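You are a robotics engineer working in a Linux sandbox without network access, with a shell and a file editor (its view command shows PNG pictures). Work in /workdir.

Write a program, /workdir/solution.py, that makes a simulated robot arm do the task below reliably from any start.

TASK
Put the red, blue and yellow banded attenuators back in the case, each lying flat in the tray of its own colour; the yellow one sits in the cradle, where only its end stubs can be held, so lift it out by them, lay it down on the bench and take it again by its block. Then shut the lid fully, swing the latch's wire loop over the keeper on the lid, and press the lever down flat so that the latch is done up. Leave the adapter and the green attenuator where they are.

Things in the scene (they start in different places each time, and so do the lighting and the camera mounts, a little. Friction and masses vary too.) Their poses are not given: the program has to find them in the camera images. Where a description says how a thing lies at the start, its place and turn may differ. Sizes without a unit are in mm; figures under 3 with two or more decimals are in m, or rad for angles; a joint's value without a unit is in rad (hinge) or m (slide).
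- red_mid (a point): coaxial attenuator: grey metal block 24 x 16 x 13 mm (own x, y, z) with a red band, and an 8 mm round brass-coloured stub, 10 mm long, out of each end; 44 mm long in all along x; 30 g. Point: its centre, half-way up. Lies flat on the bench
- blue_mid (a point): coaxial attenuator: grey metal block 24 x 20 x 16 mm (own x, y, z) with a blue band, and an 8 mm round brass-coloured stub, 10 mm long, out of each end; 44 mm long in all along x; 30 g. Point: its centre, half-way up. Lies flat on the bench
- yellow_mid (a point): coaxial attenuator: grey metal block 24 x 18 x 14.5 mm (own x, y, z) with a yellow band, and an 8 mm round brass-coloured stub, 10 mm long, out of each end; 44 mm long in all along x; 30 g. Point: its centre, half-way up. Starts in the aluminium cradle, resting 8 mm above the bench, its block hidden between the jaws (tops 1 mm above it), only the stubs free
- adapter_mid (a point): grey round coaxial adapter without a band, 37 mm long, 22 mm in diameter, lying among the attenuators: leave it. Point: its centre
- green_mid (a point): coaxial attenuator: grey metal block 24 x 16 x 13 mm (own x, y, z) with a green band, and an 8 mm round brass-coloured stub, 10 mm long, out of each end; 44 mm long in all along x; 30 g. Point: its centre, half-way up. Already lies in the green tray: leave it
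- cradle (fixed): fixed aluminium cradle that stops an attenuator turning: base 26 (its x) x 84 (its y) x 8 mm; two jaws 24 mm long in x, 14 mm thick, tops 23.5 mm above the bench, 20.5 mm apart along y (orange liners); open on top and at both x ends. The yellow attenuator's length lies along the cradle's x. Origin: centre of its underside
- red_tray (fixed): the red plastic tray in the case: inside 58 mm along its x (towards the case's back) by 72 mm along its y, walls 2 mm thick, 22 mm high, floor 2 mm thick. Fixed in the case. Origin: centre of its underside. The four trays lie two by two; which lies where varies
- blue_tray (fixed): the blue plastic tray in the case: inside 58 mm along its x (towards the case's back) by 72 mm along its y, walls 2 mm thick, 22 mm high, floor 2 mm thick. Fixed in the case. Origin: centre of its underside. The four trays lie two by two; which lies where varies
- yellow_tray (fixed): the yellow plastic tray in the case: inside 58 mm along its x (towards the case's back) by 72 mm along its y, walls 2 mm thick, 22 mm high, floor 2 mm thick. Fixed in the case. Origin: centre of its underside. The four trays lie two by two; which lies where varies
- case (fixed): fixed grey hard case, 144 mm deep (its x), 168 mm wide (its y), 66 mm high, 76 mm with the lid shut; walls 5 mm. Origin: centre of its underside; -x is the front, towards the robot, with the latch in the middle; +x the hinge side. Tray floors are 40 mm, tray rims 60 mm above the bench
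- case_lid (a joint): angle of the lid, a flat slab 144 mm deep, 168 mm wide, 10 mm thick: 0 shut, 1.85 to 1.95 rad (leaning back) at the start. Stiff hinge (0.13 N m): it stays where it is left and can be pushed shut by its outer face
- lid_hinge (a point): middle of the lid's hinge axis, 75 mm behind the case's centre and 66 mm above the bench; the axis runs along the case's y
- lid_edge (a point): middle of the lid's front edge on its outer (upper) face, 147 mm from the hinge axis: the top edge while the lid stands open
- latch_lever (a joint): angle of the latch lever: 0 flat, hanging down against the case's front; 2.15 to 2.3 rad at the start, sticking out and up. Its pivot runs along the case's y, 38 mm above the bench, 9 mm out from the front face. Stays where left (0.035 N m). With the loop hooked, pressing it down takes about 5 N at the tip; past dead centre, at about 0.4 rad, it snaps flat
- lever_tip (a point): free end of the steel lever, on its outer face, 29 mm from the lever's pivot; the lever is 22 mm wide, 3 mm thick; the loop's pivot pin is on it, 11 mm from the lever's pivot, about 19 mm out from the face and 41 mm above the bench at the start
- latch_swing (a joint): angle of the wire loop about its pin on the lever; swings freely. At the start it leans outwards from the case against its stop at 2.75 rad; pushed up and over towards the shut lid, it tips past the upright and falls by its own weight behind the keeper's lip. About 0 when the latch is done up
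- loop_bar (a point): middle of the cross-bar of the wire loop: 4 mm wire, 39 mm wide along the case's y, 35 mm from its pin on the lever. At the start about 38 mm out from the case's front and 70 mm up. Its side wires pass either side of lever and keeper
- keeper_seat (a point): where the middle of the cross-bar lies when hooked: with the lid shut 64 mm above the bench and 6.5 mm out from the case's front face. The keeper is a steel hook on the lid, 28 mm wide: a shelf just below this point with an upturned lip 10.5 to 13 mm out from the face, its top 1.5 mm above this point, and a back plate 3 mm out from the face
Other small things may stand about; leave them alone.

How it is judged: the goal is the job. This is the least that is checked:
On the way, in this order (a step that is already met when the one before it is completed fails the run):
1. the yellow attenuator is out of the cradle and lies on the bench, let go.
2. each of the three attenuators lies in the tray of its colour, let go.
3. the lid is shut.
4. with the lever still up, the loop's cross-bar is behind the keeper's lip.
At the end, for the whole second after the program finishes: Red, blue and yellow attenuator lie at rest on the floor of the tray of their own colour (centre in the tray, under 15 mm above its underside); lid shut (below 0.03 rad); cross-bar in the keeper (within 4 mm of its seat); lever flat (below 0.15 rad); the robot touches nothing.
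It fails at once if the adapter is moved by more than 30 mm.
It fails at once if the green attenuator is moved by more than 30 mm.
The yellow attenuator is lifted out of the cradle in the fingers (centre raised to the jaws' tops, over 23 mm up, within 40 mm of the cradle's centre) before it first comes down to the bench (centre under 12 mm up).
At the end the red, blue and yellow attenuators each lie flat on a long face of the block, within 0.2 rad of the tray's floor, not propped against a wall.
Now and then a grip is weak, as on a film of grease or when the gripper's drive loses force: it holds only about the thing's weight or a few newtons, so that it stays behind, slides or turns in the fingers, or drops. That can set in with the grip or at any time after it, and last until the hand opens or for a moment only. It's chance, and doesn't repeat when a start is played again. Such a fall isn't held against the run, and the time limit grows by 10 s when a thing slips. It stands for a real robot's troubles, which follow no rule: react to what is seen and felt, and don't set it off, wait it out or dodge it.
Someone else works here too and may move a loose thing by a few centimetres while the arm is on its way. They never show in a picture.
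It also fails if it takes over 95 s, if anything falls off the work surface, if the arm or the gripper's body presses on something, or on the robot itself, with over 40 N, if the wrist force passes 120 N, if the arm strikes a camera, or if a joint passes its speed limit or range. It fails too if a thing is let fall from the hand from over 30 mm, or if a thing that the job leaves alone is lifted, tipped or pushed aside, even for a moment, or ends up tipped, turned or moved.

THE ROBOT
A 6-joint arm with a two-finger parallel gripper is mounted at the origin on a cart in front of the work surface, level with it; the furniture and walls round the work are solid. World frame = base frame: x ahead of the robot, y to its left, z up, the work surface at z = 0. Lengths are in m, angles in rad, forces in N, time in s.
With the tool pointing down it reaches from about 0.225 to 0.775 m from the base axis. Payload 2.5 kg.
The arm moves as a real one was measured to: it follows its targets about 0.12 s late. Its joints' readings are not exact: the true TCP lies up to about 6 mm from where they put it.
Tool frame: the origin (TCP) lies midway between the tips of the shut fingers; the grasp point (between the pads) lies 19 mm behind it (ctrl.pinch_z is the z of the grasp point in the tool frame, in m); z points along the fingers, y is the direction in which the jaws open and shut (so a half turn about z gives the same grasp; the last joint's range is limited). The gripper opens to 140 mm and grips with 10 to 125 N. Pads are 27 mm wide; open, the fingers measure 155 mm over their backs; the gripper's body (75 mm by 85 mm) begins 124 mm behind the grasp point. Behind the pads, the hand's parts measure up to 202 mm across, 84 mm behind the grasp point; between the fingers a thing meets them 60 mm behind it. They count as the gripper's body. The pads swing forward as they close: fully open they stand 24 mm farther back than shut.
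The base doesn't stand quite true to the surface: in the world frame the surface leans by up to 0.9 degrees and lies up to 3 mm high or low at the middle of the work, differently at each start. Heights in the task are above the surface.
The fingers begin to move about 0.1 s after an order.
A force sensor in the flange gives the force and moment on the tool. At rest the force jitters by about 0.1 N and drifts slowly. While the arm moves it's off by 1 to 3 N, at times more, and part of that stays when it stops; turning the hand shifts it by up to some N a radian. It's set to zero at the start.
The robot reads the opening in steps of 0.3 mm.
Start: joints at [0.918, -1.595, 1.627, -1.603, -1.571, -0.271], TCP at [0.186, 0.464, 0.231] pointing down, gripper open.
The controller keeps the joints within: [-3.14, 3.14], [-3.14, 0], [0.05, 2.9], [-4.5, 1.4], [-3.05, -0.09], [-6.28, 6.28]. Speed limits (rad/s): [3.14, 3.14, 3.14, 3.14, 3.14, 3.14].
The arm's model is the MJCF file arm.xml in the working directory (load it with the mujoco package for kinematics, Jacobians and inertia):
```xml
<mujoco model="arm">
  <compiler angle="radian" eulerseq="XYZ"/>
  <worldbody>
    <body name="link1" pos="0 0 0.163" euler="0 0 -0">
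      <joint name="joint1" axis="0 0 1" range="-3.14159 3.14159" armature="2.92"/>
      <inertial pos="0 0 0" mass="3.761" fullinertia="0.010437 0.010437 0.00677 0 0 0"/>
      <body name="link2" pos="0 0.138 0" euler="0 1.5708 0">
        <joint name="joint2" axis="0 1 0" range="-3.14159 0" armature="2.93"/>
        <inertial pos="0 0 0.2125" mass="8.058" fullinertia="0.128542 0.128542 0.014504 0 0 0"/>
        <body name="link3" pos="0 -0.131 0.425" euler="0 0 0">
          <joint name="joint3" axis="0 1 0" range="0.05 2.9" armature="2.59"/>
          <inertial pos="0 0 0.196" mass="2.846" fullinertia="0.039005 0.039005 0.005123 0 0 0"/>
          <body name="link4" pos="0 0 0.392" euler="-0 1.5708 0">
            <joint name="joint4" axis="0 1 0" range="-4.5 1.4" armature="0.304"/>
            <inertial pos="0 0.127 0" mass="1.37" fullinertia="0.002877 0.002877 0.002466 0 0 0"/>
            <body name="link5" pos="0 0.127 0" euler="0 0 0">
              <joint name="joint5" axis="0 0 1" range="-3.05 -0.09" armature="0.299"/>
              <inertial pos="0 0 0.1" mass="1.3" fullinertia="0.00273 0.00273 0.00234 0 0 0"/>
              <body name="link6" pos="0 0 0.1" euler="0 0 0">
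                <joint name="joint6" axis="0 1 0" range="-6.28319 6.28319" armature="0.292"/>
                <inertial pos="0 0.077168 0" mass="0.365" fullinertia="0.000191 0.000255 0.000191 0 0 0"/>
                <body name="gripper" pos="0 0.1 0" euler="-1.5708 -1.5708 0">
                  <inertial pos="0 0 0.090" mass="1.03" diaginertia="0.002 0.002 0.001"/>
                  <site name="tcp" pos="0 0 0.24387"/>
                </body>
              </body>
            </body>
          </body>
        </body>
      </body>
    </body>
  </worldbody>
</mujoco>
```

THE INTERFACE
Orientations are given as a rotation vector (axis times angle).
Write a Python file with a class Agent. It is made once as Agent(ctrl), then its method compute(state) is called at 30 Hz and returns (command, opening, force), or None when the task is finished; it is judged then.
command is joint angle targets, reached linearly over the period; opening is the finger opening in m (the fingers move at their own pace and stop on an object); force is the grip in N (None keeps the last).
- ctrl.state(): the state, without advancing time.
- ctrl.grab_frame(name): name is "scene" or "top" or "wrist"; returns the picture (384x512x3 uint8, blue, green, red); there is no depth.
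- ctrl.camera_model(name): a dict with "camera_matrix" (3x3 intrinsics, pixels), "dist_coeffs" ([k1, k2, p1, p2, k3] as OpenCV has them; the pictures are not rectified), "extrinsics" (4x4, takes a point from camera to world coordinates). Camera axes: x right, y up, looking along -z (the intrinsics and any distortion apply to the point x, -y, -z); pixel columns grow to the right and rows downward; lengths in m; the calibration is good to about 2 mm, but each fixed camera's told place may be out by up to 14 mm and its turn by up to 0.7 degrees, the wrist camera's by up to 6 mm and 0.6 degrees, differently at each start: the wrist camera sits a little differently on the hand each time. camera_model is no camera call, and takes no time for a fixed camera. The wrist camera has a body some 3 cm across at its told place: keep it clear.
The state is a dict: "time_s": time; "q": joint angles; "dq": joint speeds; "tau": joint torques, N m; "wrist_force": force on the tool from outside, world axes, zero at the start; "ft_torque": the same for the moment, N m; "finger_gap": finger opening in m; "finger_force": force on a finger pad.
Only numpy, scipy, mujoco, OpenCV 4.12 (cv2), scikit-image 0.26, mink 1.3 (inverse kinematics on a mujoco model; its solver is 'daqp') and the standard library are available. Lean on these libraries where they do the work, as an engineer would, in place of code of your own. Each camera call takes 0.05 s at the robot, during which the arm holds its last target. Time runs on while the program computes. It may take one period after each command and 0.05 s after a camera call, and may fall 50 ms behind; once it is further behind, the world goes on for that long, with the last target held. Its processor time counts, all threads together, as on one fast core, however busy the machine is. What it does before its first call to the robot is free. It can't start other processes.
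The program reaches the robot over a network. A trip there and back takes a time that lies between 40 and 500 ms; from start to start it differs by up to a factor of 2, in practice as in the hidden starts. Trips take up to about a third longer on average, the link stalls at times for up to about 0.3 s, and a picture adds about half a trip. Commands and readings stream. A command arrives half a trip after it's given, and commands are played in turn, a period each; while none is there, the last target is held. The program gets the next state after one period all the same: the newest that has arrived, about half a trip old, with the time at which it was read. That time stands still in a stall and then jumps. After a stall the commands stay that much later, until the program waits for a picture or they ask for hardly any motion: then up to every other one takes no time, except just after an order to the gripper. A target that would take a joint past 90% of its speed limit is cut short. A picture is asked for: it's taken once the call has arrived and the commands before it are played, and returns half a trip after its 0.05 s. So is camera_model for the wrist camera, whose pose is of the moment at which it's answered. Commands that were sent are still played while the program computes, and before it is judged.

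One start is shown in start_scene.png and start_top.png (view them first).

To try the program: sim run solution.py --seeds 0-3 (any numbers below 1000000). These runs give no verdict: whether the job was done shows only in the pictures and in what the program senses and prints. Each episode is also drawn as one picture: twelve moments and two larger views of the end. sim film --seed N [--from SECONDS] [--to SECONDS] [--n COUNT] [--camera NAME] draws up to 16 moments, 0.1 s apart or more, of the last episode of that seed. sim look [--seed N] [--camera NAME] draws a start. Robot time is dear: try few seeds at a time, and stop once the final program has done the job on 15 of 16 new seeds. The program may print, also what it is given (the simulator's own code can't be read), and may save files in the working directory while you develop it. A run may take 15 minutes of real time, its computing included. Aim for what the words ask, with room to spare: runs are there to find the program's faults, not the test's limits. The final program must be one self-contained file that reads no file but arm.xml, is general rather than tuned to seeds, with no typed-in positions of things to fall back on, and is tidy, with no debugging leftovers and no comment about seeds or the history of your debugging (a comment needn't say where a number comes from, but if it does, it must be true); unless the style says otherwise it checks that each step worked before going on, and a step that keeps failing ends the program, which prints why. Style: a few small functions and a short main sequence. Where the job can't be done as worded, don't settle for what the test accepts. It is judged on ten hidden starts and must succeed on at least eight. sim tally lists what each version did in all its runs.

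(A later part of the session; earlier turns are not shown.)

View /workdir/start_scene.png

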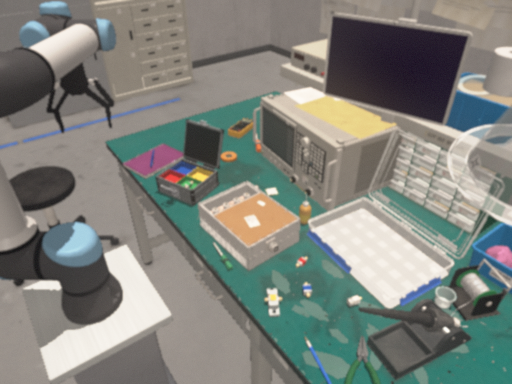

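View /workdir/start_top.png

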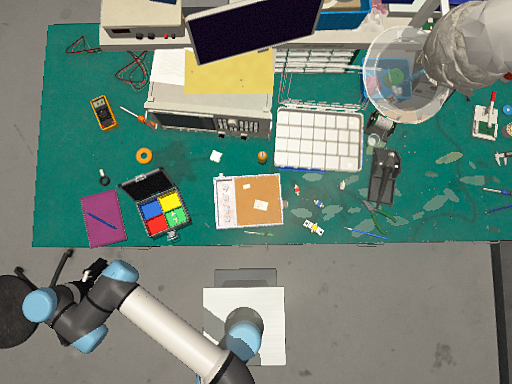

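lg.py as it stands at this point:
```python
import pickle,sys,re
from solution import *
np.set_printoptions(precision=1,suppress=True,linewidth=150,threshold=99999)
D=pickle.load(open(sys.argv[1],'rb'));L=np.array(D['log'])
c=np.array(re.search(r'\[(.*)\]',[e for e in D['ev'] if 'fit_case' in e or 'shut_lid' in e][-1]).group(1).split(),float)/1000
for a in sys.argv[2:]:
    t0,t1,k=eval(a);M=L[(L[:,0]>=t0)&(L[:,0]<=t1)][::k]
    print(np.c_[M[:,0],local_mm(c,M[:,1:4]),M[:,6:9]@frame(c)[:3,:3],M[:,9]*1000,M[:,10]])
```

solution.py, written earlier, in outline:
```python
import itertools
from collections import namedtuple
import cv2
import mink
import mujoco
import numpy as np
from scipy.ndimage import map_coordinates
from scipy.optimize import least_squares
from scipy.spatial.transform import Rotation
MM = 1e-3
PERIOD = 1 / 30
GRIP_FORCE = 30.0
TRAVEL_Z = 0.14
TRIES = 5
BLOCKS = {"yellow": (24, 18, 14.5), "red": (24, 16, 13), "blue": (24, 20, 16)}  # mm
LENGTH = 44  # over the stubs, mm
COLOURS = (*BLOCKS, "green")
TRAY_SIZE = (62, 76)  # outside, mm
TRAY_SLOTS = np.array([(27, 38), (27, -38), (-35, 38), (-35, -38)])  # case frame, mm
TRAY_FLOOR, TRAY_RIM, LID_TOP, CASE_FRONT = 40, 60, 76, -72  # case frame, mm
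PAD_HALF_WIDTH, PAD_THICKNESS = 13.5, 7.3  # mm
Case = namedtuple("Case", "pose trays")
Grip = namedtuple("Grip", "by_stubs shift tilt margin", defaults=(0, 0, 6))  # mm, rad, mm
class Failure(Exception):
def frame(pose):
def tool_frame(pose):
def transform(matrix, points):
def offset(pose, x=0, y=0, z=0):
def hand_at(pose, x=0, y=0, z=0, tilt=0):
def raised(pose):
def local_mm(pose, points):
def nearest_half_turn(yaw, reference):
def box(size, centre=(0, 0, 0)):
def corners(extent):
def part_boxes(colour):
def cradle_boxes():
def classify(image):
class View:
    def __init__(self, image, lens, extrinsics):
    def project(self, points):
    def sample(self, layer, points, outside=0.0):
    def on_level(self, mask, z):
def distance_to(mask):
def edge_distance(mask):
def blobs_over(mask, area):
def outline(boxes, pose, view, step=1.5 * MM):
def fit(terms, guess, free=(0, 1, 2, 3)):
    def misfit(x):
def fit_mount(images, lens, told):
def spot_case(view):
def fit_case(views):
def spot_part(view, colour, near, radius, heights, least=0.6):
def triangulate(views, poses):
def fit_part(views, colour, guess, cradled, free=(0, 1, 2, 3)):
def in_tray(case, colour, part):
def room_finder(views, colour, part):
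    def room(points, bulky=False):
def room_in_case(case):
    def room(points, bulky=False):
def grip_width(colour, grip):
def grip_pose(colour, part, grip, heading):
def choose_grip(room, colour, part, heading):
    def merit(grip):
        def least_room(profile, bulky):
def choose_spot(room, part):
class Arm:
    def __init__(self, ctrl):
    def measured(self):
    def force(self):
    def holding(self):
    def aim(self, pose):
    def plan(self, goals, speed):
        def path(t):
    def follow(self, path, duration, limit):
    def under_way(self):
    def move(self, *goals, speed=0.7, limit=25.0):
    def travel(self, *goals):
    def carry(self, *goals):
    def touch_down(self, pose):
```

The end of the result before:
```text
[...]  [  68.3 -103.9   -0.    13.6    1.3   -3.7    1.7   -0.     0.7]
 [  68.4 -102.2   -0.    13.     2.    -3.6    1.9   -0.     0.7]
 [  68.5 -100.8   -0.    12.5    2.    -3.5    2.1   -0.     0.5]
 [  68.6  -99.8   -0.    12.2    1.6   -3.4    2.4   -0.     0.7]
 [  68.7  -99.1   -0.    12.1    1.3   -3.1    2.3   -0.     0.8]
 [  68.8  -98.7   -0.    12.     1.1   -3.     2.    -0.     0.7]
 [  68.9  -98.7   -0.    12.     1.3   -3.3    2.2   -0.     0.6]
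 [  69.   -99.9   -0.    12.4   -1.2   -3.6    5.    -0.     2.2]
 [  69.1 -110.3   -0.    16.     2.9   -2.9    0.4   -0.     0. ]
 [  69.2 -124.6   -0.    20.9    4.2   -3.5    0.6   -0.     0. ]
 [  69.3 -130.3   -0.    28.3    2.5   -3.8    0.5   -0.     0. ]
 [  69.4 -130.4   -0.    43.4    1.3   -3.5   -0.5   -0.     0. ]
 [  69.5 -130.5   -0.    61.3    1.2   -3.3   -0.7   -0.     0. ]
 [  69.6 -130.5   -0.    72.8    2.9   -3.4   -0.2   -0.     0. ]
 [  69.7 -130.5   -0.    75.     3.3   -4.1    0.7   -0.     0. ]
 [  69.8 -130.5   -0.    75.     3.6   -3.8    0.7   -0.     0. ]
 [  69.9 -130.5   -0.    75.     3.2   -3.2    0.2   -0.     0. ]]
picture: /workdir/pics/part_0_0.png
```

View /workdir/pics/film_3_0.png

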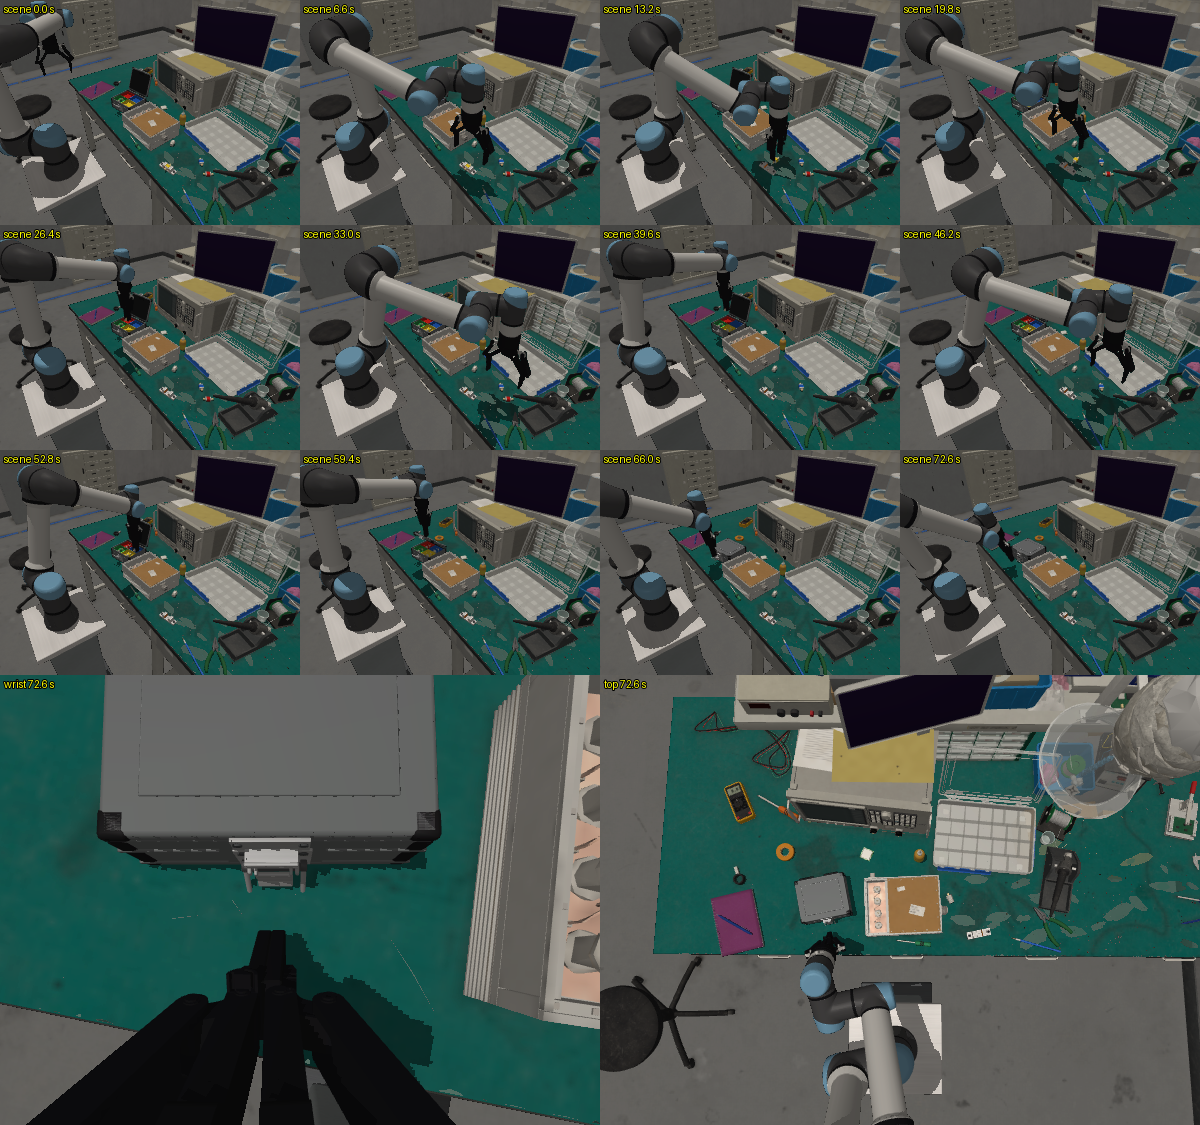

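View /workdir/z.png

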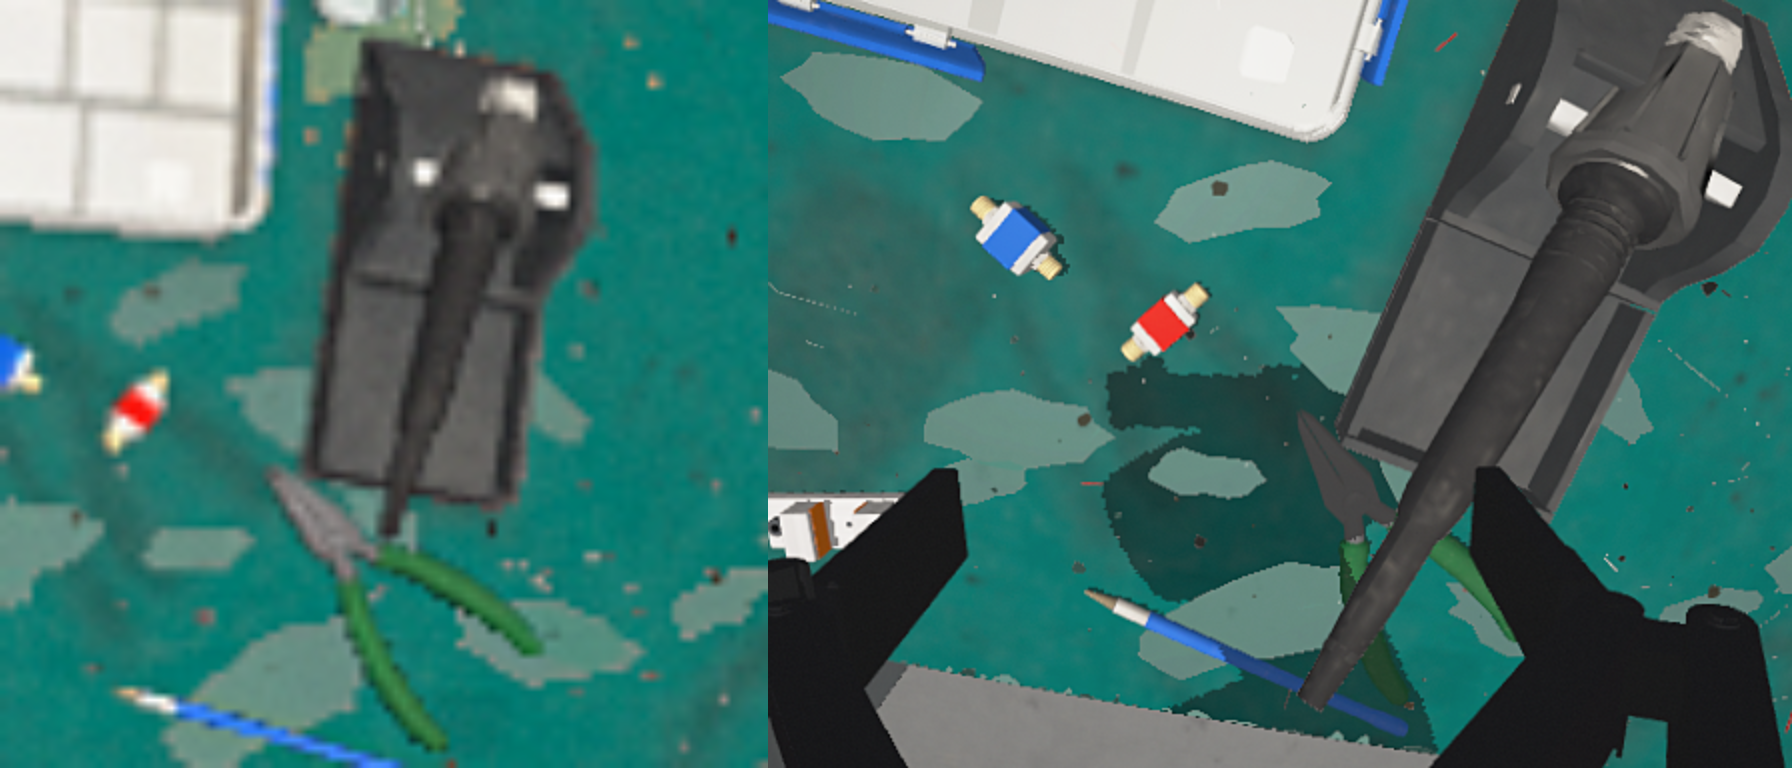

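```bash
cd /workdir; python lg.py d/r17110818.pk 9.45,9.8,1 16.2,16.5,1 22.85,23.2,1 36.2,36.5,1 48.9,49.2,1 63.75,63.95,1 67.3,69.1,1; sim film --seed 0 --from 64.8 --to 71 --n 12 --camera wrist
python - <<'E'
import pickle
from solution import *
R=pickle.load(open('d/r17110818.pk','rb'))['rec']
v=View(R[14]['im'],R[14]['lens'],R[14]['E']);t=View(R[0]['im'],R[0]['lens'],R[0]['lens']['extrinsics'])
def P(v,x,y):
    m=np.zeros((384,512));m[y,x]=1;return v.on_level(m,0)[0]
print(triangulate([v,t],[P(v,271,350),P(t,388,206)]),R[14]['pose'])
cv2.imwrite('z.png',np.hstack([cv2.resize(R[i]['im'][115:235,185:275],None,fx=5,fy=5,interpolation=cv2.INTER_CUBIC) for i in(21,22,23,24)]))
E
```

View /workdir/z.png

View /workdir/pics/part_1_0.png

```text
[[   9.4 -227.3 -505.9    1.9   -0.9   -9.3    0.    55.9    0. ]
 [   9.4 -227.3 -505.9    1.9   -0.9   -9.3    0.    55.9    0. ]
 [   9.5 -227.3 -505.9    1.9   -0.8   -9.3   -0.    55.9    0. ]
 [   9.6 -227.3 -505.9    1.9   -0.8   -9.4    0.2   51.9    0. ]
 [   9.6 -227.3 -505.9    1.9   -0.6   -9.2    1.    44.     0.7]
 [   9.6 -227.3 -505.9    1.9   -0.7   -9.4    2.8   41.6   29.7]
 [   9.7 -227.3 -505.9    1.9   -1.1   -9.5    3.1   41.6   29.7]
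 [   9.7 -227.3 -505.9    1.9   -0.8   -9.3    2.9   41.6   29.7]
 [   9.7 -227.3 -505.9    1.9   -1.    -9.2    2.9   41.6   29.7]
 [   9.8 -227.3 -505.9    1.9   -1.    -9.4    3.1   41.6   29.7]
 [   9.8 -227.3 -505.9    1.9   -1.    -9.2    2.9   41.6   29.7]]
[[  16.2 -165.8 -503.7   -4.6    2.8   -3.4    0.2   29.9    0. ]
 [  16.3 -165.8 -503.7   -4.6    2.9   -3.2    0.2   29.9    0. ]
 [  16.3 -165.8 -503.7   -4.6    2.3   -2.2    3.6   29.1    1.8]
 [  16.3 -165.8 -503.7   -4.6   -9.7   39.4   58.1   22.8   29.4]
 [  16.4 -165.8 -503.7   -4.6    1.9    2.7    1.8   16.4   29.4]
 [  16.4 -165.8 -503.7   -4.6    2.8   -1.7    4.7   16.4   30.8]
 [  16.4 -165.8 -503.7   -4.6    2.1    1.3    9.7   16.4   32.7]
 [  16.4 -165.8 -503.7   -4.6    2.1    1.3    9.7   16.4   32.7]
 [  16.5 -165.8 -503.7   -4.6    1.8    1.7   10.1   16.4   32.3]]
[[  22.9 -165.6 -503.    -3.8    3.    -2.9    0.2   29.9    0. ]
 [  22.9 -165.6 -503.    -3.8    3.1   -3.2    0.2   29.9    0. ]
 [  22.9 -165.6 -503.    -3.8    3.1   -3.1    0.1   29.9    0. ]
 [  23.  -165.6 -503.    -3.8    3.3   -3.     0.2   29.9    0. ]
 [  23.  -165.6 -503.    -3.8    3.    -3.     0.2   26.     0. ]
 [  23.  -165.6 -503.    -3.8    3.4   -3.4    0.3   18.     0.9]
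 [  23.1 -165.6 -503.    -3.8    3.2   -3.7   -0.1   16.2   30.2]
 [  23.1 -165.6 -503.    -3.8    3.2   -3.7    2.4   16.2   30.4]
 [  23.1 -165.6 -503.    -3.8    3.2   -3.5    2.1   16.2   30.4]
 [  23.2 -165.6 -503.    -3.8    2.9   -3.6    2.3   16.2   30.4]]
[[  36.2 -133.6 -659.4   -3.     2.1   -7.7    0.5   28.1    0. ]
 [  36.3 -133.6 -659.4   -3.     2.1   -7.6    0.5   28.1    0. ]
 [  36.3 -133.6 -659.4   -3.     2.2   -7.4    0.3   28.1    0. ]
 [  36.3 -133.6 -659.4   -3.     2.2   -7.5    0.4   23.9    0. ]
 [  36.4 -133.6 -659.4   -3.     0.8   -4.1   18.1   14.3   24.6]
 [  36.4 -133.6 -659.4   -3.     2.    -7.3   -0.6   14.    30.7]
 [  36.4 -133.6 -659.4   -3.     2.    -7.5    1.6   14.    30.9]
 [  36.5 -133.6 -659.4   -3.     2.2   -7.6    1.7   14.    30.9]]
[[  48.9  -97.1 -598.2   -3.7    1.    -0.2    0.3   32.1    0. ]
 [  48.9  -97.1 -598.2   -3.7    0.9   -0.1    0.2   32.1    0. ]
 [  49.   -97.1 -598.2   -3.7    0.9   -0.1    0.5   32.1    0. ]
 [  49.   -97.1 -598.2   -3.7    1.    -0.     0.3   29.7    0. ]
 [  49.   -97.1 -598.2   -3.7   -1.4    3.5   22.7   18.3   27.2]
 [  49.1  -97.1 -598.2   -3.7    0.9   -0.6    0.1   18.3   30.3]
 [  49.1  -97.1 -598.2   -3.7    0.6   -0.6    2.1   18.3   30.5]
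 [  49.1  -97.1 -598.2   -3.7    0.3    0.1    1.8   18.3   30.5]
 [  49.2  -97.1 -598.2   -3.7    0.4    0.     2.1   18.3   30.5]
 [  49.2  -97.1 -598.2   -3.7    0.5   -0.     1.9   18.3   30.5]]
[[  63.8 -122.2   -0.    65.3    2.1   -3.4    0.1   -0.     0.5]
 [  63.8 -120.3   -0.    65.4   -4.8   -3.6    7.2    0.     4.1]
 [  63.8 -130.7    0.    64.6   -7.9   -3.3   10.5    0.     5.4]
 [  63.9 -130.7    0.    64.6    2.8   -3.3   -0.7   -0.     0. ]
 [  63.9 -130.7    0.    64.6    3.8   -2.8    0.2   -0.     0.1]
 [  64.  -130.7    0.    64.6    6.    -3.6    0.3    0.     0. ]]
[[  67.3 -118.3   -0.    37.4    2.6   -3.7    2.1    0.     0.5]
 [  67.3 -118.4   -0.    36.4    2.3   -3.5    1.7   -0.     0.5]
 [  67.4 -118.4   -0.    35.4    3.2   -3.4    1.6   -0.     0.1]
 [  67.4 -118.4   -0.    34.4    3.3   -3.5    1.3   -0.     0. ]
 [  67.4 -118.3   -0.    33.4    3.7   -3.4    1.5   -0.     0. ]
 [  67.5 -118.2   -0.    32.3    3.2   -3.5    1.9   -0.     0. ]
 [  67.5 -118.    -0.    31.3    2.5   -3.2    1.3    0.     0.3]
 [  67.5 -117.8   -0.    30.3    2.9   -3.7    1.3   -0.     0.5]
 [  67.6 -117.5   -0.    29.2    2.6   -3.8    2.1    0.     0.5]
 [  67.6 -117.2   -0.    28.2    3.    -3.1    1.5   -0.     0. ]
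 [  67.6 -116.9   -0.    27.2    2.7   -3.2    1.7   -0.     0.5]
 [  67.7 -116.5   -0.    26.2    3.4   -3.9    1.3   -0.     0. ]
 [  67.7 -116.    -0.    25.3    2.7   -3.7    1.9   -0.     0.6]
 [  67.7 -115.6   -0.    24.4    2.4   -3.8    1.8   -0.     0.6]
 [  67.8 -115.    -0.    23.4    3.1   -3.5    1.3   -0.     0. ]
 [  67.8 -114.5   -0.    22.6    3.2   -3.4    1.1   -0.     0. ]
 [  67.8 -113.9   -0.    21.7    3.    -3.7    2.5    0.     0.8]
 [  67.9 -113.3   -0.    20.9    2.9   -2.8    1.5   -0.     0.1]
 [  67.9 -112.7   -0.    20.1    2.4   -3.5    1.7   -0.     0.4]
 [  67.9 -112.    -0.    19.4    2.5   -3.9    1.4   -0.     0.2]
 [  68.  -111.4   -0.    18.7    1.6   -4.     2.6   -0.     0.8]
 [  68.  -110.7   -0.    18.     2.2   -3.3    1.5   -0.     0.3]
 [  68.  -110.    -0.    17.4    2.    -3.5    1.8   -0.     0.5]
 [  68.1 -109.3   -0.    16.8    1.8   -3.2    2.    -0.     0.6]
 [  68.1 -108.6   -0.    16.3    1.5   -3.1    1.7   -0.     0.7]
 [  68.1 -107.9   -0.    15.8    1.7   -3.6    1.5   -0.     0.4]
 [  68.2 -107.2   -0.    15.4    2.2   -3.7    1.8   -0.     0.5]
 [  68.2 -106.5   -0.    14.9    1.8   -3.3    2.    -0.     0.5]
 [  68.2 -105.8   -0.    14.6    1.8   -3.6    1.9   -0.     0.5]
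 [  68.3 -105.2   -0.    14.2    1.5   -3.9    1.7   -0.     0.5]
 [  68.3 -104.5   -0.    13.9    1.    -3.8    1.9   -0.     0.8]
 [  68.3 -103.9   -0.    13.6    1.3   -3.7    1.7   -0.     0.7]
 [  68.4 -103.3   -0.    13.4    1.6   -3.6    1.8   -0.     0.9]
 [  68.4 -102.8   -0.    13.2    1.6   -3.4    1.8   -0.     0.8]
 [  68.4 -102.2   -0.    13.     2.    -3.6    1.9   -0.     0.7]
 [  68.5 -101.7   -0.    12.8    1.6   -3.5    2.    -0.     0.7]
 [  68.5 -101.3   -0.    12.6    2.    -3.2    1.9   -0.     0.5]
 [  68.5 -100.8   -0.    12.5    2.    -3.5    2.1   -0.     0.5]
 [  68.6 -100.4   -0.    12.4    1.9   -3.8    2.2   -0.     0.5]
 [  68.6 -100.1   -0.    12.3    1.1   -3.9    2.5   -0.     0.8]
 [  68.6  -99.8   -0.    12.2    1.6   -3.4    2.4   -0.     0.7]
 [  68.7  -99.5   -0.    12.2    1.8   -3.8    2.1   -0.     0.5]
 [  68.7  -99.3   -0.    12.1    1.1   -3.4    2.2   -0.     0.8]
 [  68.7  -99.1   -0.    12.1    1.3   -3.1    2.3   -0.     0.8]
 [  68.8  -98.9   -0.    12.1    1.3   -3.1    2.4   -0.     0.8]
 [  68.8  -98.8   -0.    12.     1.4   -3.1    2.    -0.     0.8]
 [  68.8  -98.7   -0.    12.     1.1   -3.     2.    -0.     0.7]
 [  68.9  -98.7   -0.    12.     1.2   -2.9    2.1   -0.     0.7]
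 [  68.9  -98.7   -0.    12.     1.    -2.9    1.9   -0.     0.6]
 [  68.9  -98.7   -0.    12.     1.3   -3.3    2.2   -0.     0.6]
 [  69.   -98.7   -0.    12.     0.4   -2.9    2.8   -0.     1.2]
 [  69.   -98.9   -0.    12.1   -0.5   -3.2    3.6   -0.     1.7]
 [  69.   -99.9   -0.    12.4   -1.2   -3.6    5.    -0.     2.2]
 [  69.1 -102.2   -0.    13.2   -1.5   -3.4    4.9   -0.     2.4]
 [  69.1 -105.8   -0.    14.4   -0.5   -3.1    3.9   -0.     1.9]]
picture: /workdir/pics/part_1_0.png
[ 0.44615028 -0.49332219  0.15521755] [ 0.49152617 -0.45884158  0.1225      0.20655831  0.        ]
```

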